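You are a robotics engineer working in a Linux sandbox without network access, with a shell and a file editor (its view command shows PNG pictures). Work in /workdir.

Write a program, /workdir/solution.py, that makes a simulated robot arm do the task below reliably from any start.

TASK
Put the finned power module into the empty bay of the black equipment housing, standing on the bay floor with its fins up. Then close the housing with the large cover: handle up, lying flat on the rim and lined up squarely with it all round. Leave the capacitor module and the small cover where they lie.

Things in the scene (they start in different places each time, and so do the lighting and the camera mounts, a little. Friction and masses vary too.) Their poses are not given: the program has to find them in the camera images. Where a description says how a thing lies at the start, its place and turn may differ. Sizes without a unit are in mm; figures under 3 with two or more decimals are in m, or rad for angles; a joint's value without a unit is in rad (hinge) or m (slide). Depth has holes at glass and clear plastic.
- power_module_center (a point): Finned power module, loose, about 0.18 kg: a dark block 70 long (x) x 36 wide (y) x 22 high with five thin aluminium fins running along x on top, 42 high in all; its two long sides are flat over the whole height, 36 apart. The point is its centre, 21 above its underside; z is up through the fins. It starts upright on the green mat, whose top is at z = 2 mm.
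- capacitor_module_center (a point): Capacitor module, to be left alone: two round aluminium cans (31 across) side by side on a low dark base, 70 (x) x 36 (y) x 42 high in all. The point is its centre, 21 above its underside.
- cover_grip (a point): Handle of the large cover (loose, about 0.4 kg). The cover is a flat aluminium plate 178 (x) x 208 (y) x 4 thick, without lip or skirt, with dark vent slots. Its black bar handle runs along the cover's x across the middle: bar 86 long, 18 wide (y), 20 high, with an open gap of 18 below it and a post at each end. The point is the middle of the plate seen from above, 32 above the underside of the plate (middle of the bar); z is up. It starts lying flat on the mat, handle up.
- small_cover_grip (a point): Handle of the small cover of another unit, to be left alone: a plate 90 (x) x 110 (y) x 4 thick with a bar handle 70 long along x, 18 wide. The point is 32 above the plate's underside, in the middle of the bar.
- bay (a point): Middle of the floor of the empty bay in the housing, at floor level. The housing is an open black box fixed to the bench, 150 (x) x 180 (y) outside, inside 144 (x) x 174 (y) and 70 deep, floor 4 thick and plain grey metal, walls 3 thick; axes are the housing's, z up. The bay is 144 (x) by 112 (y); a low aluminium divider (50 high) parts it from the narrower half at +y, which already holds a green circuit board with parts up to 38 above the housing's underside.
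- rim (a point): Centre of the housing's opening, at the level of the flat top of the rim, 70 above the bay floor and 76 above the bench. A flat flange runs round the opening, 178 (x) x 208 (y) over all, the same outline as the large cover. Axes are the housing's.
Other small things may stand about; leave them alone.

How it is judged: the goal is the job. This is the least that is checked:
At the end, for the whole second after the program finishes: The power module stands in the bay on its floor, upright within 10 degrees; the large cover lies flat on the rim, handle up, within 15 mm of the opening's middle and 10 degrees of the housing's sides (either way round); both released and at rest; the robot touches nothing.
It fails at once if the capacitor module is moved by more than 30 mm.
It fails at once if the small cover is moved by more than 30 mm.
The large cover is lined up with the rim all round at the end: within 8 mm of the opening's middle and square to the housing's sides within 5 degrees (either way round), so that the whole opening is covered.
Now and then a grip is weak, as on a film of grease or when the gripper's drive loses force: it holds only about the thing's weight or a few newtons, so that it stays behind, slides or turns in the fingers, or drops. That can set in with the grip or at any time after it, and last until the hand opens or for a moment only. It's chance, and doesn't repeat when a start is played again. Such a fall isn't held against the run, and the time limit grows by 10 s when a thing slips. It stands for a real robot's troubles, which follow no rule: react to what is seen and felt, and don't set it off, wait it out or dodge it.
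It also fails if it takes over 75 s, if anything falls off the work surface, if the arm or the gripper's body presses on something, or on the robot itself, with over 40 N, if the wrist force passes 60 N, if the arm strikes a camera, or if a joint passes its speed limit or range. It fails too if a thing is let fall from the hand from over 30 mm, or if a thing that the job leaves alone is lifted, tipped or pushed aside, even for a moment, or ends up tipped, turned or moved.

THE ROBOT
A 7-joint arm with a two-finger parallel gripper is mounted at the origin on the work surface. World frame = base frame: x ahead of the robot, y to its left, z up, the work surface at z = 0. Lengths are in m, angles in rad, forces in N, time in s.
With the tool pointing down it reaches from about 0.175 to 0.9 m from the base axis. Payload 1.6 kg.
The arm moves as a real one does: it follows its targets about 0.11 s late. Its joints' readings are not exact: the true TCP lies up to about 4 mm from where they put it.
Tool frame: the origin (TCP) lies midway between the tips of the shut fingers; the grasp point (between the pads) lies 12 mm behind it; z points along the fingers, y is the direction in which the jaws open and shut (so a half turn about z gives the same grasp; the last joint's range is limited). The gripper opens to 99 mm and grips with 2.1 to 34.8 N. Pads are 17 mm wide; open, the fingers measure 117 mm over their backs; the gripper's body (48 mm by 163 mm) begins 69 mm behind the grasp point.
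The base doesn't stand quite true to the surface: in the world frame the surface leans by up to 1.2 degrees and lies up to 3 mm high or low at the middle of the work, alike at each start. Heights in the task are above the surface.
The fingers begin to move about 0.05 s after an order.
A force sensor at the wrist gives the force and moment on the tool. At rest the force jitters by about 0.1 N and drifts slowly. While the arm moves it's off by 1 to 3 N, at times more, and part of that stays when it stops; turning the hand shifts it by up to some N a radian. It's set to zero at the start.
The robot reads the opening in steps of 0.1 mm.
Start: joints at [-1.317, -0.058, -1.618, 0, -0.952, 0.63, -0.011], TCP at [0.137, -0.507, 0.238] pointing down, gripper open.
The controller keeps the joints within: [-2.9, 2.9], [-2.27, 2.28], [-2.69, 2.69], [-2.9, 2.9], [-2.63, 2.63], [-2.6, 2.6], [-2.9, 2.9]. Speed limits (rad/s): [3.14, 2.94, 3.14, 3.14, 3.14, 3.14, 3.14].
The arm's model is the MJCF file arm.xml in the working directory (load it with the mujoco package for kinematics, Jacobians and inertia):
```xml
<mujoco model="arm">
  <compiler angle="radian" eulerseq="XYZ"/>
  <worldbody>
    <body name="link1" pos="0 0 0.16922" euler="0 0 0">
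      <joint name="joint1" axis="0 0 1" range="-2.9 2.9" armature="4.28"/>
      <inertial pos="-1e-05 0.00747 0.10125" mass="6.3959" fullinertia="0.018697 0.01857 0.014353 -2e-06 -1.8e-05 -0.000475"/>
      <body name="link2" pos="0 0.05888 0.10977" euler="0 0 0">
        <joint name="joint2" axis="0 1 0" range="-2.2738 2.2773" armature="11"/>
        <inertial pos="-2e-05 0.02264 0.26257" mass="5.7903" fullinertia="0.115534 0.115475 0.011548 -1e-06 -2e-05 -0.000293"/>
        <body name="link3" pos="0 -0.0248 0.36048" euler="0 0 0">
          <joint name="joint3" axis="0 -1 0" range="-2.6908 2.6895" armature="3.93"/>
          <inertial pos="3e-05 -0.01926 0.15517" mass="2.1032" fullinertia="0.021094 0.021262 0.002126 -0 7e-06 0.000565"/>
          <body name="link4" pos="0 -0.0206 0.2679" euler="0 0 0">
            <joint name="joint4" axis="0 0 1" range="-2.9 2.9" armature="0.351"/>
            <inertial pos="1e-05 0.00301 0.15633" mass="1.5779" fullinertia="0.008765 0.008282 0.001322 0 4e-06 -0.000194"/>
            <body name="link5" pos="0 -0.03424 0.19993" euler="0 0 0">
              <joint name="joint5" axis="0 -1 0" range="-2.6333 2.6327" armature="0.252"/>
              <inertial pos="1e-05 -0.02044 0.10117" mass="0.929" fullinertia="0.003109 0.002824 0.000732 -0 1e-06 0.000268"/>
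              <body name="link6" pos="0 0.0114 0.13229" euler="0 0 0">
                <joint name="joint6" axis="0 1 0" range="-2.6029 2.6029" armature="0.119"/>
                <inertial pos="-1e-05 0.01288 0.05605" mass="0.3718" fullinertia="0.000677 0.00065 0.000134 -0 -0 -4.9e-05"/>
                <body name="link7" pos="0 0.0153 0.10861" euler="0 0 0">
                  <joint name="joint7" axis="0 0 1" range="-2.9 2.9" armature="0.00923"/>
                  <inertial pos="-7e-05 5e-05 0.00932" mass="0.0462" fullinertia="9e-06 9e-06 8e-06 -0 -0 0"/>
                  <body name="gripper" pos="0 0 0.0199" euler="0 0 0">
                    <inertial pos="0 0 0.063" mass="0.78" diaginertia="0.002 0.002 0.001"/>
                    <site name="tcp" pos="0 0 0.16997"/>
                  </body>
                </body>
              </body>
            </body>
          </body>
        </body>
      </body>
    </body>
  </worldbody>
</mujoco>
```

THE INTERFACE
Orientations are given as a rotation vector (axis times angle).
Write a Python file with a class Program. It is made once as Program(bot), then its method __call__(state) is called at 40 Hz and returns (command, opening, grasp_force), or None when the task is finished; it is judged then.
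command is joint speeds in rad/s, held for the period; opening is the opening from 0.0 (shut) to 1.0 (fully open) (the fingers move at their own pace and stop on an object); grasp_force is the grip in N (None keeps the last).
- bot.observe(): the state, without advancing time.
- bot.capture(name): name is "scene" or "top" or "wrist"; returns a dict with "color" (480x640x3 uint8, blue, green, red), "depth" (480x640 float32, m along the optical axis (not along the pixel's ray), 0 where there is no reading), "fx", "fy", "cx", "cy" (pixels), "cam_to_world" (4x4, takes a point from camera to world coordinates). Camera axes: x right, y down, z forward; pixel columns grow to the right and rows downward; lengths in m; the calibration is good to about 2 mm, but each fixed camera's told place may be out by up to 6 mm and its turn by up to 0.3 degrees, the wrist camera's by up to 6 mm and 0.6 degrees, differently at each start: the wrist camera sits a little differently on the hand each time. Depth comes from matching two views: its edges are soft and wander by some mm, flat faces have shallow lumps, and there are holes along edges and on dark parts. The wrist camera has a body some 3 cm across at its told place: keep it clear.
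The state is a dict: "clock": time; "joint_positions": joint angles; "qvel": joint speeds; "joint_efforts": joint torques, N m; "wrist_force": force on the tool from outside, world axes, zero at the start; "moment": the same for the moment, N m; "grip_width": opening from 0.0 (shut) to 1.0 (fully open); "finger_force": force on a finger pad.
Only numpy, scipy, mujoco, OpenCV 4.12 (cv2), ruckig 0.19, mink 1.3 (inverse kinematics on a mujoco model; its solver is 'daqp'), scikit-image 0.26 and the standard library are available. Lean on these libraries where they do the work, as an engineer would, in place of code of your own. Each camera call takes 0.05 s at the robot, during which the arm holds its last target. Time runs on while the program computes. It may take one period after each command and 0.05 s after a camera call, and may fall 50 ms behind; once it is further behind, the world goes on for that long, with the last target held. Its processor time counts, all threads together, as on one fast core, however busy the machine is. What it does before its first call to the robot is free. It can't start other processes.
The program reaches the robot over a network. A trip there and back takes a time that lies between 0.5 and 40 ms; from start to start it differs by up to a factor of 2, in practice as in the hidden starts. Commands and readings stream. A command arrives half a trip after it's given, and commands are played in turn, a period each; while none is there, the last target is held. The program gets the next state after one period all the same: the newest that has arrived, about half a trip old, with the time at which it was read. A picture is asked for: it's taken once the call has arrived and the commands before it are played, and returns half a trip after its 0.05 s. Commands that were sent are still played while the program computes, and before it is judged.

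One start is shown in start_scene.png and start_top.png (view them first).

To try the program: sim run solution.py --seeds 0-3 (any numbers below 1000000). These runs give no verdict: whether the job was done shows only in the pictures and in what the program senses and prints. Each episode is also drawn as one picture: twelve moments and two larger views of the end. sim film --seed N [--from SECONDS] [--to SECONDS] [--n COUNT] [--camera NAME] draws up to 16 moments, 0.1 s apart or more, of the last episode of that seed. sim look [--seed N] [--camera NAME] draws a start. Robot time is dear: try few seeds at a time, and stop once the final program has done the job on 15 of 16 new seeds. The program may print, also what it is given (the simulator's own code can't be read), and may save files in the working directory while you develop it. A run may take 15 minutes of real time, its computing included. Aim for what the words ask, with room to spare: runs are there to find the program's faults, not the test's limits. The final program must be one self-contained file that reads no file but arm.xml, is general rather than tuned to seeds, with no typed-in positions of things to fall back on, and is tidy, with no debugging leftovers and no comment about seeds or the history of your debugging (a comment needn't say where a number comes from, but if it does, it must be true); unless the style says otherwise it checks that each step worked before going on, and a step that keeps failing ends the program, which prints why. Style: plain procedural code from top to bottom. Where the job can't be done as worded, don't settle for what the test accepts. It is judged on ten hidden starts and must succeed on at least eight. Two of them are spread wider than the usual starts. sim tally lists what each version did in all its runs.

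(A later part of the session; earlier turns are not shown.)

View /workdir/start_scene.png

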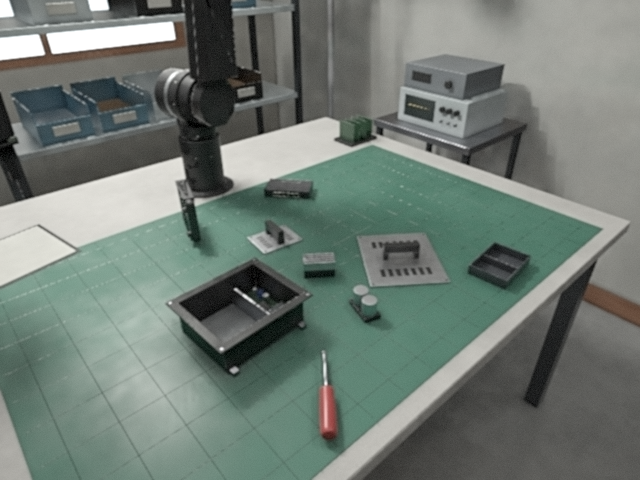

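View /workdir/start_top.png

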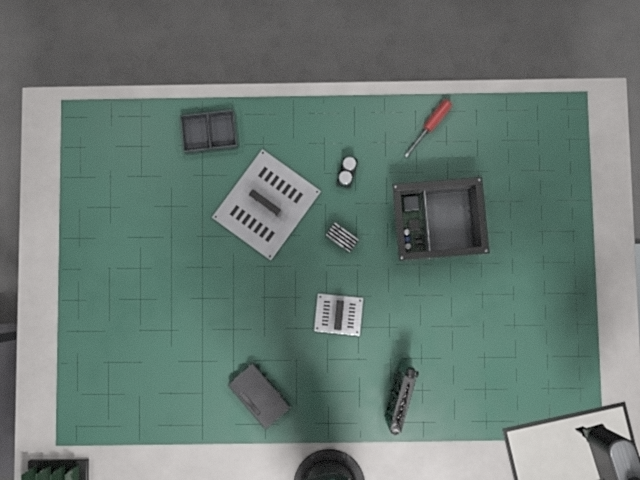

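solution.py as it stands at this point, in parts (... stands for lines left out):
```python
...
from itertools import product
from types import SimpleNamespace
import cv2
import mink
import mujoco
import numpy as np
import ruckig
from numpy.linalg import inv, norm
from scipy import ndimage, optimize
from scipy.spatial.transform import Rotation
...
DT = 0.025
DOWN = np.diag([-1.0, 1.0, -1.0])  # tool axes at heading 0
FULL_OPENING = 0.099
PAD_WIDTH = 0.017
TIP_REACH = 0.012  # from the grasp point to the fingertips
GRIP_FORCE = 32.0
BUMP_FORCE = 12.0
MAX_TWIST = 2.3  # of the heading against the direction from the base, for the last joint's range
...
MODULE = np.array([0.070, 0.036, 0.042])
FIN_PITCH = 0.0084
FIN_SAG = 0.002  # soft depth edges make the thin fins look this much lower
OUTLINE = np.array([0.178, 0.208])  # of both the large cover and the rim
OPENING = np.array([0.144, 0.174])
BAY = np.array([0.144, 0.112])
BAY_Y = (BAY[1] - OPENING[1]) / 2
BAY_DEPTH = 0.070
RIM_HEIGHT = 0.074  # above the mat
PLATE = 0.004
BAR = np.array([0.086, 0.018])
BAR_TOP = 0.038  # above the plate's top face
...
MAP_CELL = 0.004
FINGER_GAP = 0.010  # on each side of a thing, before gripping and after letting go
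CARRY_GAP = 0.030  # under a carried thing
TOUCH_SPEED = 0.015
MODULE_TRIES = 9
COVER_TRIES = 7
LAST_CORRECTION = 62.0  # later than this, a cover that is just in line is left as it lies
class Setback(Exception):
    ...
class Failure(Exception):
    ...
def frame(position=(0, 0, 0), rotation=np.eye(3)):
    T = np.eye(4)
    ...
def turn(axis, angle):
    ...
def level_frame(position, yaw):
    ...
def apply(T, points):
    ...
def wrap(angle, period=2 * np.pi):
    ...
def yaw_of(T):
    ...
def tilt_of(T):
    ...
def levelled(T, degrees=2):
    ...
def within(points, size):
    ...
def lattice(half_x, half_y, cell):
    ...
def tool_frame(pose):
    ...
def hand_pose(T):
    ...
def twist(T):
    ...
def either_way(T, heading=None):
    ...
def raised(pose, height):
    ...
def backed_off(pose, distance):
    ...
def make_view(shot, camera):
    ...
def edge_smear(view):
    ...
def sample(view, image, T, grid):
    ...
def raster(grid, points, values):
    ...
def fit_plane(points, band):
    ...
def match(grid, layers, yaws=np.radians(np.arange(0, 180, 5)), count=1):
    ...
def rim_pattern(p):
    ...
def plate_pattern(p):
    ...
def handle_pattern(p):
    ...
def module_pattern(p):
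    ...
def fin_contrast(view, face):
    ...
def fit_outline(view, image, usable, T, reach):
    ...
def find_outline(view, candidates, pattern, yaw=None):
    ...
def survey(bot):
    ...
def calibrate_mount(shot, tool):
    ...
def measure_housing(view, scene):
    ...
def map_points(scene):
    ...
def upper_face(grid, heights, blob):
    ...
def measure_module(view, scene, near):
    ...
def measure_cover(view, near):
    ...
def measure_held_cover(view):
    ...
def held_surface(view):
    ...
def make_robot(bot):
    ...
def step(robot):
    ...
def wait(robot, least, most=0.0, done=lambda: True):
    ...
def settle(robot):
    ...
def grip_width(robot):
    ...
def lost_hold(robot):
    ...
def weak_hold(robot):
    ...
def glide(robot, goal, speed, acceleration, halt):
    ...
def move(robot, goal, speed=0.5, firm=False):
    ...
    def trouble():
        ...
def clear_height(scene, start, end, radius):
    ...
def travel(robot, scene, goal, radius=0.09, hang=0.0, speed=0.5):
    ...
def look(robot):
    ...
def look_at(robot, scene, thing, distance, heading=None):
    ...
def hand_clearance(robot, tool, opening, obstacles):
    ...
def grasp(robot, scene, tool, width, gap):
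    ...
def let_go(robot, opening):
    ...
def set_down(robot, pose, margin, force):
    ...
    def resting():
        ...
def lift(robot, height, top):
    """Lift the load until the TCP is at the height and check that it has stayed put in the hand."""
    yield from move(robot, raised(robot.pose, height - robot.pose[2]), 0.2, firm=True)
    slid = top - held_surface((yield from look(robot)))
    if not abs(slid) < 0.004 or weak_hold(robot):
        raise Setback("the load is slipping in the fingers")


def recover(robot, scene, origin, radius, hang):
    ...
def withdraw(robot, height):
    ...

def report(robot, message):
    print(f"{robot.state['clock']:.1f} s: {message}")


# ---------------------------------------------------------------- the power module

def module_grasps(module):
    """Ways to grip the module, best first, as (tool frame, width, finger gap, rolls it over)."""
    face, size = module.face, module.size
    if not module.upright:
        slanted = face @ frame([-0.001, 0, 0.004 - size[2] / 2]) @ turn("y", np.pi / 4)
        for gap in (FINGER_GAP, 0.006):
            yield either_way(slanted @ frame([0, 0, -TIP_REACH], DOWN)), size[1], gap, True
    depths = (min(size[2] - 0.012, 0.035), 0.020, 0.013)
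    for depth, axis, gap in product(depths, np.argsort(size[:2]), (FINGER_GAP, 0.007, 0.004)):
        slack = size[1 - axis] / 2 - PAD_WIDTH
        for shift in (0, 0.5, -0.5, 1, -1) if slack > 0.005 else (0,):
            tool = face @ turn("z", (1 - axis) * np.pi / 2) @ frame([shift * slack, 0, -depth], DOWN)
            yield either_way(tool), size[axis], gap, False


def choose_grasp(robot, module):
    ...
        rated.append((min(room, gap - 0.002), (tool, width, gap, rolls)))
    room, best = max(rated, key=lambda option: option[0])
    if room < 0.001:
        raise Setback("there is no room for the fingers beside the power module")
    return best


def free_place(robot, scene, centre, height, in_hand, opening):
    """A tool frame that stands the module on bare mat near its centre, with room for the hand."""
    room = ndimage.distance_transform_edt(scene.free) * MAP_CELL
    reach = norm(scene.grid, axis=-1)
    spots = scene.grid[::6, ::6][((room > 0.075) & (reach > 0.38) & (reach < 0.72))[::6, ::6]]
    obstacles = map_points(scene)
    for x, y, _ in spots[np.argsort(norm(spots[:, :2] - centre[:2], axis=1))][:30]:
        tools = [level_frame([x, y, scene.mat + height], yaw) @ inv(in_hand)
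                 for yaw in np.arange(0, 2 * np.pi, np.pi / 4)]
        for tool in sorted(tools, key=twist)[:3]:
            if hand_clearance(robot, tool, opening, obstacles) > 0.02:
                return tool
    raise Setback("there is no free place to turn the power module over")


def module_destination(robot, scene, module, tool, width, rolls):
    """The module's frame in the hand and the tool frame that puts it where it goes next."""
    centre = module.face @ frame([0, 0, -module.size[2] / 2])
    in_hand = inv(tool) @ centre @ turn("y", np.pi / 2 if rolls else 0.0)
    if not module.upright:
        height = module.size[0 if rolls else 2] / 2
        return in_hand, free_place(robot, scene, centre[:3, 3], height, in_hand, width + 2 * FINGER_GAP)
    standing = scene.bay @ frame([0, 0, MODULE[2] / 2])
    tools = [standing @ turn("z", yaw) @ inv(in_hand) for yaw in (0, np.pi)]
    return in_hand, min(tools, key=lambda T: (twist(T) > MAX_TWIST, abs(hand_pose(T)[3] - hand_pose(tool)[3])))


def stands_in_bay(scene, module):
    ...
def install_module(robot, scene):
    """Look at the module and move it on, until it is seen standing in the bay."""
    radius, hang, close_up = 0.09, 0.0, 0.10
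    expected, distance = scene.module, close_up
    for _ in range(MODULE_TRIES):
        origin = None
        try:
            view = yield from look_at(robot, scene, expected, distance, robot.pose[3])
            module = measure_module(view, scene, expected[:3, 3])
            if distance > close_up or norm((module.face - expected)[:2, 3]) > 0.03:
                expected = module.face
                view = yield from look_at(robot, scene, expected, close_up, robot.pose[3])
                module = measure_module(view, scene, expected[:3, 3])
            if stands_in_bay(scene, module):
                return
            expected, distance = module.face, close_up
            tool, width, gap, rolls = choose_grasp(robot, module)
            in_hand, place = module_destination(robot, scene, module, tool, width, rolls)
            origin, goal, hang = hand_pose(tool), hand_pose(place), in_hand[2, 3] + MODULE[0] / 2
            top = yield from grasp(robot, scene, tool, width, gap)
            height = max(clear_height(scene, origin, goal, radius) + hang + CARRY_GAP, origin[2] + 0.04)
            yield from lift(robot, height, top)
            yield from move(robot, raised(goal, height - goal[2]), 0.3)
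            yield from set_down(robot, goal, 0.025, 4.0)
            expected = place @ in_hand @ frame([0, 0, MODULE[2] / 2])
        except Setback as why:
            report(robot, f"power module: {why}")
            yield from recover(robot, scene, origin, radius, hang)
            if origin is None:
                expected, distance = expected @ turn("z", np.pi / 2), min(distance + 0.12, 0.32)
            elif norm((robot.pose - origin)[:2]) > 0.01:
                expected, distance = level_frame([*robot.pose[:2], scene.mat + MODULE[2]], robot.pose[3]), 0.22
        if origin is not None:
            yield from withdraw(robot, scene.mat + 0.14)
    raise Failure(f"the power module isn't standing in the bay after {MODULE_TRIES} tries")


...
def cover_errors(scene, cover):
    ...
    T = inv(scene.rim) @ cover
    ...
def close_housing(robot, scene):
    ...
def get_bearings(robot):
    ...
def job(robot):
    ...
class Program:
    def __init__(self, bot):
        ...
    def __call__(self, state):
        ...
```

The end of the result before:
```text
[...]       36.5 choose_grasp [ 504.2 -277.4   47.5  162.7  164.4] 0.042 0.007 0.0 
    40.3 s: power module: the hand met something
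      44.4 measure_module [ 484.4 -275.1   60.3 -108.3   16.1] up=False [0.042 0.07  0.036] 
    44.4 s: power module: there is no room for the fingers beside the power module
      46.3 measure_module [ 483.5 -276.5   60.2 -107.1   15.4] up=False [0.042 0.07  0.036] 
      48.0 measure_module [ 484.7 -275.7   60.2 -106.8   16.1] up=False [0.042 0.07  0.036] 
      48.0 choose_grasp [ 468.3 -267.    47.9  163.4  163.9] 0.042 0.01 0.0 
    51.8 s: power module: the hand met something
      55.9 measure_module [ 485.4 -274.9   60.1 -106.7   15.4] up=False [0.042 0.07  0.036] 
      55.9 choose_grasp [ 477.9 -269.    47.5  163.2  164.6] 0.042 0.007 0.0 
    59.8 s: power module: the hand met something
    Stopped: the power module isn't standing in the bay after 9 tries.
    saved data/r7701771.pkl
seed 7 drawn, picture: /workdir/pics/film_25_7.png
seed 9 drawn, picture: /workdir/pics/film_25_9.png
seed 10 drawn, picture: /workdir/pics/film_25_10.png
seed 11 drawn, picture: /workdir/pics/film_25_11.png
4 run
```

```bash
cd /workdir; python pl.py data/r7701771.pkl 9 29
```

View /workdir/b.png

View /workdir/a.png

View /workdir/pics/film_25_10.png

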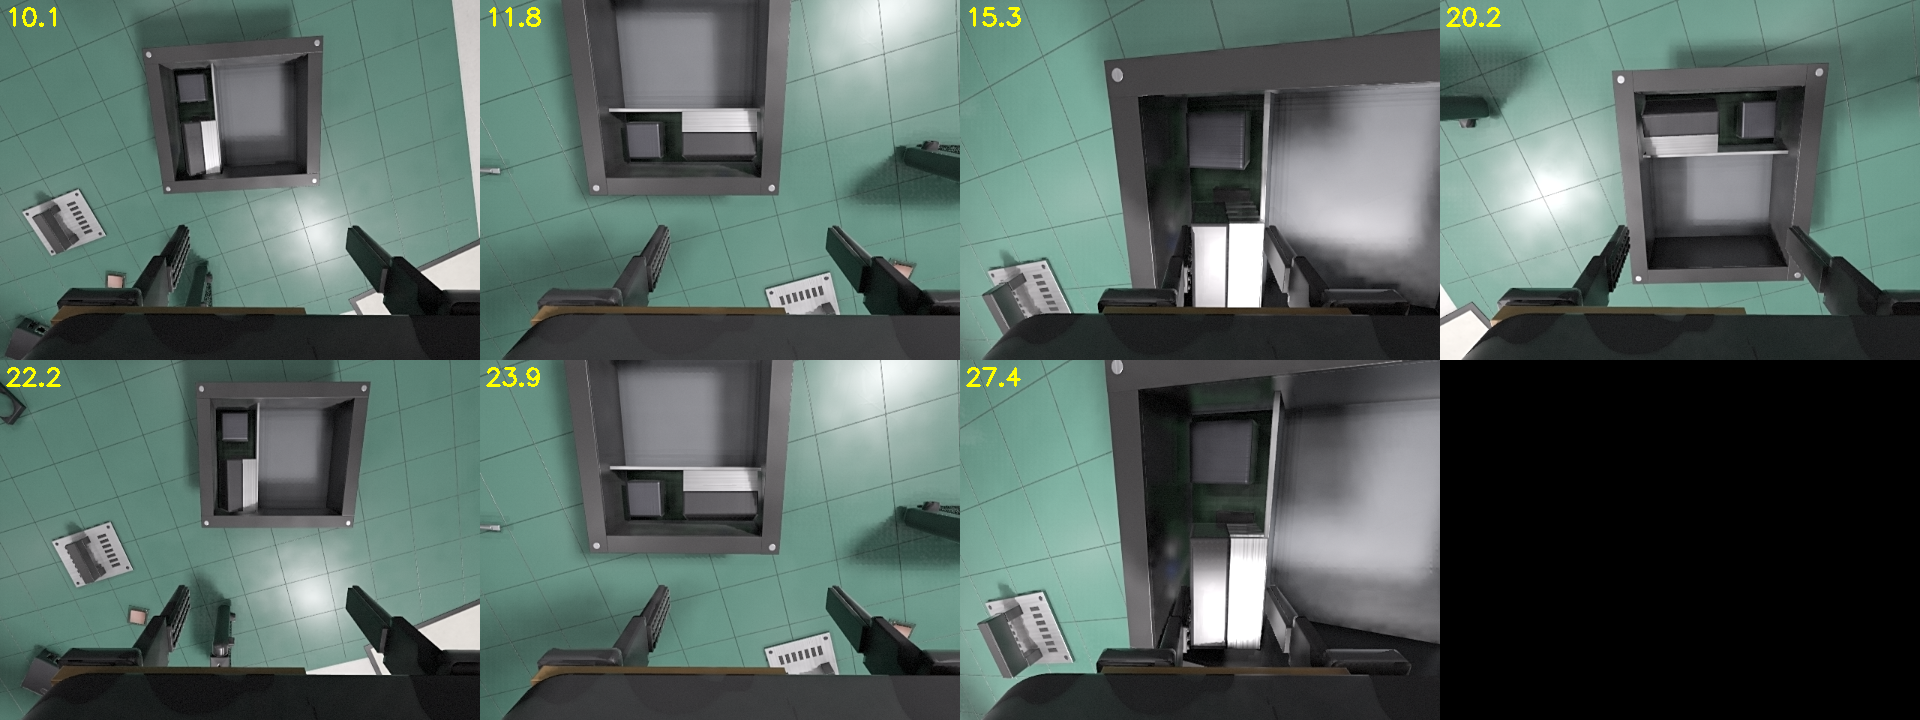

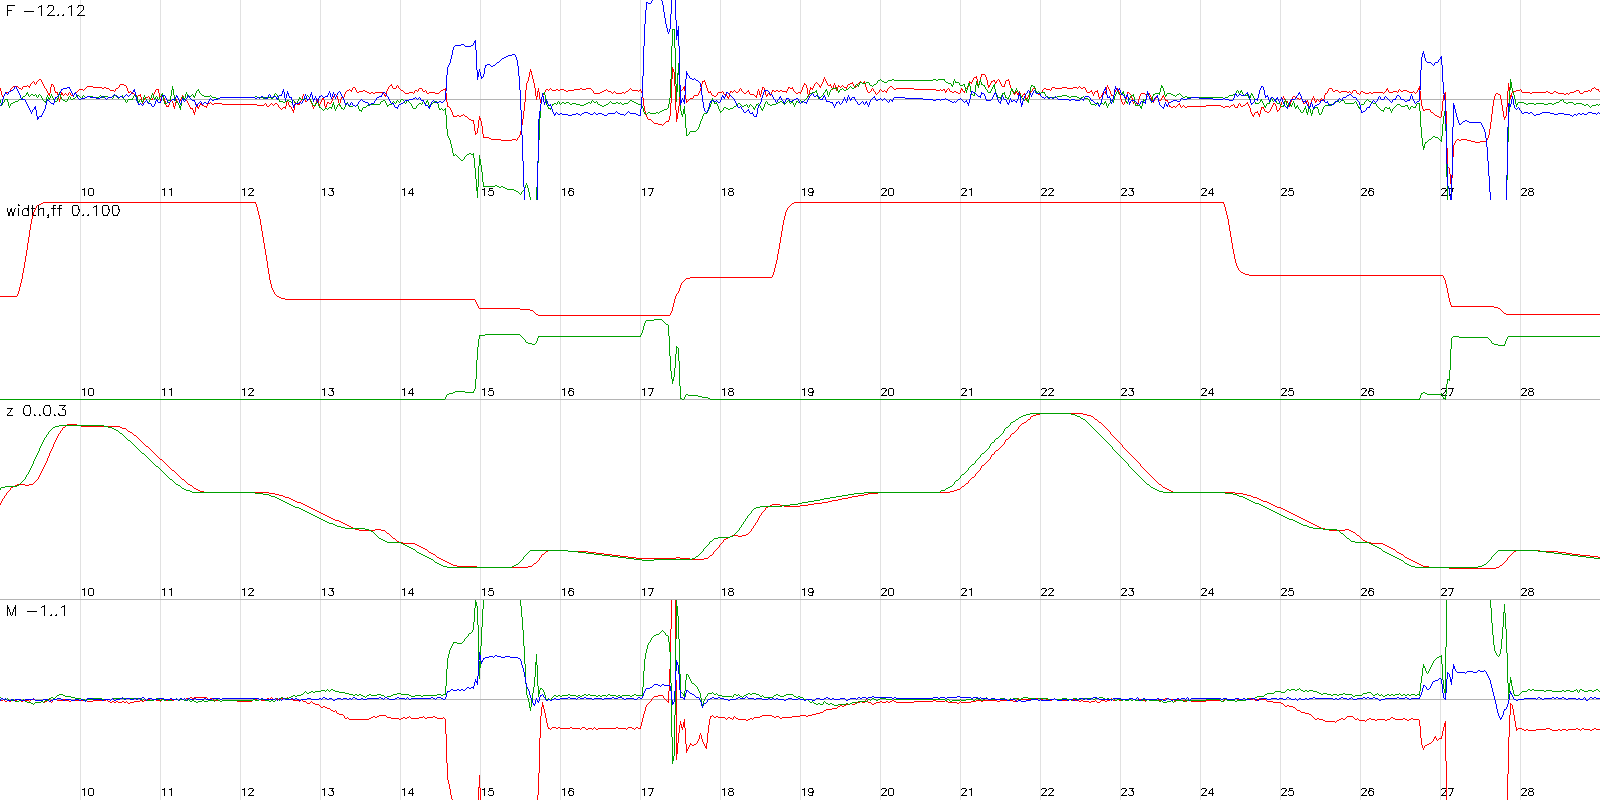

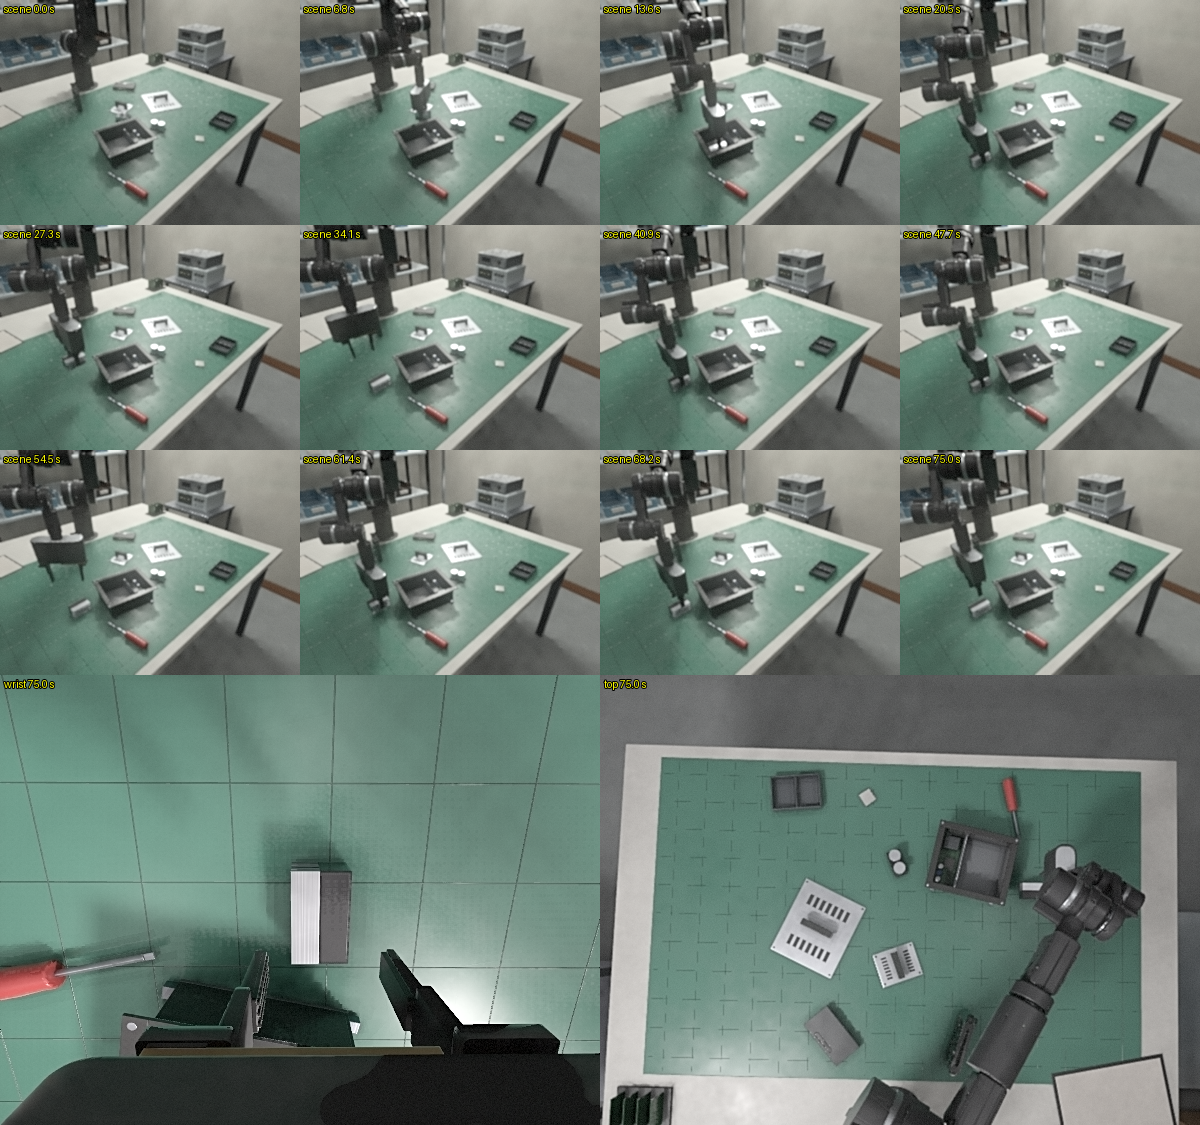

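```bash
cd /workdir; python - <<'E'
s=open('solution.py').read()
def rep(a,b,n=1):
    global s
    assert s.count(a)==n,a
    s=s.replace(a,b)
rep('''    yield from move(robot, raised(robot.pose, height - robot.pose[2]), 0.2, firm=True)
''','''    goal = raised(robot.pose, height - robot.pose[2])
    try:
        yield from move(robot, goal, 0.2, firm=True)
    except Setback:
        if lost_hold(robot) or weak_hold(robot):
            raise
        yield from settle(robot)
        if norm(robot.state["wrist_force"]) > BUMP_FORCE:
            raise
        yield from move(robot, goal, 0.1, firm=True)  # it snagged, but has come free
''')
rep('''def module_grasps(module):''','''def slanted_grasp(face, size):
    """The tool frame from which a quarter turn about the jaws' axis brings the face's x up."""
    centre = face @ frame([-0.001, 0, 0.004 - size[2] / 2])
    return centre @ turn("y", np.pi / 4) @ frame([0, 0, -TIP_REACH], DOWN)


def module_grasps(module):''')
rep('''        slanted = face @ frame([-0.001, 0, 0.004 - size[2] / 2]) @ turn("y", np.pi / 4)
        for gap in (FINGER_GAP, 0.006):
            yield either_way(slanted @ frame([0, 0, -TIP_REACH], DOWN)), size[1], gap, True
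''','''        tool = either_way(slanted_grasp(face, size))
        for gap, option in product((FINGER_GAP, 0.007), (tool, tool @ turn("z", np.pi))):
            if twist(option) < MAX_TWIST:
                yield option, size[1], gap, True
''')
a=s.index("def free_place(");b=s.index("    standing = scene.bay")
s=s[:a]+'''def free_place(robot, scene, near, height, holds):
    """A frame for the module's centre on bare mat, with room for the hand in each of the holds.

    A hold is a tool frame relative to the module's centre; the first is the present one.
    """
    room = ndimage.distance_transform_edt(scene.free) * MAP_CELL
    reach = norm(scene.grid, axis=-1)
    spots = scene.grid[::6, ::6][((room > 0.075) & (reach > 0.38) & (reach < 0.72))[::6, ::6]]
    obstacles = map_points(scene)
    for x, y, _ in spots[np.argsort(norm(spots[:, :2] - near[:2], axis=1))][:40]:
        places = [level_frame([x, y, scene.mat + height], yaw) for yaw in np.arange(0, 2 * np.pi, np.pi / 4)]
        for place in sorted(places, key=lambda T: twist(T @ holds[0]))[:4]:
            tools = [place @ holds[0]] + [either_way(place @ hold) for hold in holds[1:]]
            if all(hand_clearance(robot, tool, FULL_OPENING, obstacles) > 0.02 for tool in tools):
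                return place
    raise Setback("there is no free place to turn the power module over")


def module_destination(robot, scene, module, tool, rolls):
    """The module's frame in the hand and the tool frame that puts it where it goes next.

    An upright module goes into the bay. A toppled one is rolled over onto the mat, or, if it
    can't be gripped for that where it lies, moved to where it can.
    """
    centre = module.face @ frame([0, 0, -module.size[2] / 2])
    in_hand = inv(tool) @ centre @ turn("y", np.pi / 2 if rolls else 0.0)
    if not module.upright:
        holds = [inv(in_hand)] + ([] if rolls else [inv(centre) @ slanted_grasp(module.face, module.size)])
        place = free_place(robot, scene, centre[:3, 3], module.size[0 if rolls else 2] / 2, holds)
        return in_hand, place @ inv(in_hand)
'''+s[b:]
rep("module_destination(robot, scene, module, tool, width, rolls)","module_destination(robot, scene, module, tool, rolls)")
open('solution.py','w').write(s)
E
(cat solution.py dbg_tail.py; echo "INJ=dict(m=.12)"; cat inj_tail.py) > inj.py; sim run inj.py --seeds 10,11,12,13 | grep -v held_surface
```

```text
seed 10: ran (62.61 s, 0.67 s of it while the program computed)
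  peaks (forces smoothed over 0.04 s; joint_speed as a share of its limit): {'wrist_N': 9.62, 'joint_speed': 0.74}
  printed:
      2.4 measure_housing  [ 666.3 -185.1   75.4  -12.3    0.1]
      3.7 measure_module [510.  -76.   42.4  30.5   0. ] up=True [0.07  0.036 0.042] 
      3.7 choose_grasp [ 510.   -76.    12.4 -149.5  180. ] 0.036 0.01 0.0 
    INJECT m 8.0833
    8.5 s: power module: the load slipped out of the fingers
      10.3 measure_module [ 664.4 -232.3   42.4 -167.7    0. ] up=False [0.042 0.07  0.036] 
      11.3 measure_module [ 663.7 -232.5   41.9 -167.5    0. ] up=False [0.042 0.07  0.036] 
      11.3 choose_grasp [ 663.7 -232.5   17.9  102.5  180. ] 0.042 0.01 0.0 
      22.9 measure_module [ 604.2 -382.3   38.6 -135.     0. ] up=False [0.042 0.07  0.036] 
      22.9 choose_grasp [ 610.9 -375.6   16.1 -135.   135. ] 0.07 0.01 1.0 
      38.6 measure_module [ 602.3 -381.1   44.9   45.     0. ] up=True [0.07  0.036 0.042] 
      38.6 choose_grasp [ 602.3 -381.1   14.9 -135.   180. ] 0.036 0.01 0.0 
      49.7 measure_module [ 659.9 -215.2   47.7  -12.2    0. ] up=True [0.07  0.036 0.042] 
      51.2 measure_cover [490.4 208.4   3.4  65.    0.3] 
      51.2 cover_errors [0.4312 0.0755 1.3482 0.0061] 
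      57.0 measure_held_cover [ -0.9  -0.1  12.4 179.8 179.7] 
      61.2 measure_cover [ 666.6 -185.    79.5  167.7    0.1] 
      61.2 cover_errors [0.0003 0.     0.0011 0.0006] 
    Done: the module stands in the bay and the cover lies on the rim, 0.3 mm off centre and 0.1 degrees off square.
    saved data/r7873379.pkl
seed 11: ran (72.35 s, 1.39 s of it while the program computed)
  peaks (forces smoothed over 0.04 s; joint_speed as a share of its limit): {'wrist_N': 34.9, 'joint_speed': 0.74}
  printed:
      2.1 measure_housing  [ 501.  -333.2   73.5  -16.5    0.5]
      3.5 measure_module [ 514.8 -112.4   42.1  -47.7    0. ] up=True [0.07  0.036 0.042] 
      3.5 choose_grasp [ 514.8 -112.4   12.1  132.3  180. ] 0.036 0.01 0.0 
    INJECT m 7.8833
    8.3 s: power module: the load slipped out of the fingers
      10.1 measure_module [ 489.7 -277.8   59.8 -106.9   14.7] up=False [0.042 0.07  0.036] 
      11.8 measure_module [ 489.6 -276.9   60.3 -105.5   16.1] up=False [0.042 0.07  0.036] 
      11.8 choose_grasp [ 473.1 -268.6   47.9  164.6  163.9] 0.042 0.01 0.0 
      24.5 measure_module [ 347.7 -259.3   35.9 -135.     0. ] up=False [0.042 0.07  0.036] 
      24.5 choose_grasp [ 354.4 -252.6   13.4 -135.   135. ] 0.07 0.01 1.0 
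      41.6 measure_module [ 295.5 -308.4   41.9  -45.     0. ] up=True [0.07  0.036 0.042] 
      41.6 choose_grasp [ 295.5 -308.4   11.9  135.   180. ] 0.036 0.01 0.0 
      52.6 measure_module [ 492.5 -365.2   45.4  -15.5    0. ] up=True [0.07  0.036 0.042] 
      54.6 measure_cover [453.4 348.2   4.2  77.1   0.7] 
      54.6 cover_errors [0.6836 0.0679 1.5079 0.0132] 
    57.3 s: large cover: the grip lost its force
      60.2 measure_cover [455.6 347.9   4.1  77.    0.7] 
      60.2 cover_errors [0.6832 0.068  1.5104 0.0138] 
      66.7 measure_held_cover [ -0.8  -0.6  11.1 180.  179.3] 
      70.9 measure_cover [ 500.1 -334.9   77.6  163.4    0.5] 
      70.9 cover_errors [0.002  0.0001 0.0014 0.0016] 
    Done: the module stands in the bay and the cover lies on the rim, 2.0 mm off centre and 0.1 degrees off square.
    saved data/r7910030.pkl
seed 12: ran (37.15 s, 1.02 s of it while the program computed)
  peaks (forces smoothed over 0.04 s; joint_speed as a share of its limit): {'wrist_N': 10.18, 'joint_speed': 0.56}
  printed:
      2.3 measure_housing  [ 592.  -352.7   85.2  -11.5    0.2]
      3.7 measure_module [504.9 -59.   52.2  42.    0. ] up=True [0.07  0.036 0.042] 
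      3.7 choose_grasp [ 504.9  -59.    22.2 -138.   180. ] 0.036 0.01 0.0 
    INJECT m 8.0917
    8.6 s: power module: the load slipped out of the fingers
      10.3 measure_module [ 517.6 -199.    53.2   12.8    0. ] up=True [0.07  0.036 0.042] 
      11.4 measure_module [ 519.  -203.8   52.8   14.     0. ] up=True [0.07  0.036 0.042] 
      11.4 choose_grasp [ 519.  -203.8   22.8  104.   180. ] 0.07 0.01 0.0 
      23.0 measure_module [ 585.9 -383.1   57.   -11.     0. ] up=True [0.07  0.036 0.042] 
      25.1 measure_cover [451.8 261.8  13.7 143.5   0.1] 
      25.1 cover_errors [0.6302 0.0765 0.437  0.0056] 
      31.5 measure_held_cover [  0.1  -0.2  12.5 179.9 179.9] 
      35.7 measure_cover [ 592.  -352.7   89.3  168.4    0.2] 
      35.7 cover_errors [0.0001 0.0001 0.0023 0.0013] 
    Done: the module stands in the bay and the cover lies on the rim, 0.1 mm off centre and 0.1 degrees off square.
    saved data/r7840667.pkl
seed 13: ran (27.04 s, 0.97 s of it while the program computed)
  peaks (forces smoothed over 0.04 s; joint_speed as a share of its limit): {'wrist_N': 8.01, 'joint_speed': 0.74}
  printed:
      3.1 measure_housing  [556.6 239.5  73.1  -8.5   0.5]
      5.2 measure_module [575.2  48.7  41.   41.6   0. ] up=True [0.07  0.036 0.042] 
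      5.2 choose_grasp [ 575.2   48.7   11.  -138.4  180. ] 0.036 0.01 0.0 
    INJECT m 9.9083
    10.3 s: power module: the load slipped out of the fingers
      12.1 measure_module [549.7 182.   43.6  -8.1   0. ] up=True [0.07  0.036 0.042] 
      13.1 measure_module [549.8 184.7  45.  -10.3   0. ] up=True [0.07  0.036 0.042] 
      15.1 measure_cover [ 591.4 -346.4    3.1   60.8    0.1] 
      15.1 cover_errors [0.5863 0.079  1.2093 0.01  ] 
      21.4 measure_held_cover [  0.9  -0.4  11.9 180.  179.8] 
      25.6 measure_cover [557.9 237.8  77.1 171.4   0.5] 
      25.6 cover_errors [0.0022 0.     0.0017 0.0002] 
    Done: the module stands in the bay and the cover lies on the rim, 2.2 mm off centre and 0.1 degrees off square.
    saved data/r7822002.pkl
seed 10 drawn, picture: /workdir/pics/film_29_10.png
seed 11 drawn, picture: /workdir/pics/film_29_11.png
seed 12 drawn, picture: /workdir/pics/film_29_12.png
seed 13 drawn, picture: /workdir/pics/film_29_13.png
4 run
```

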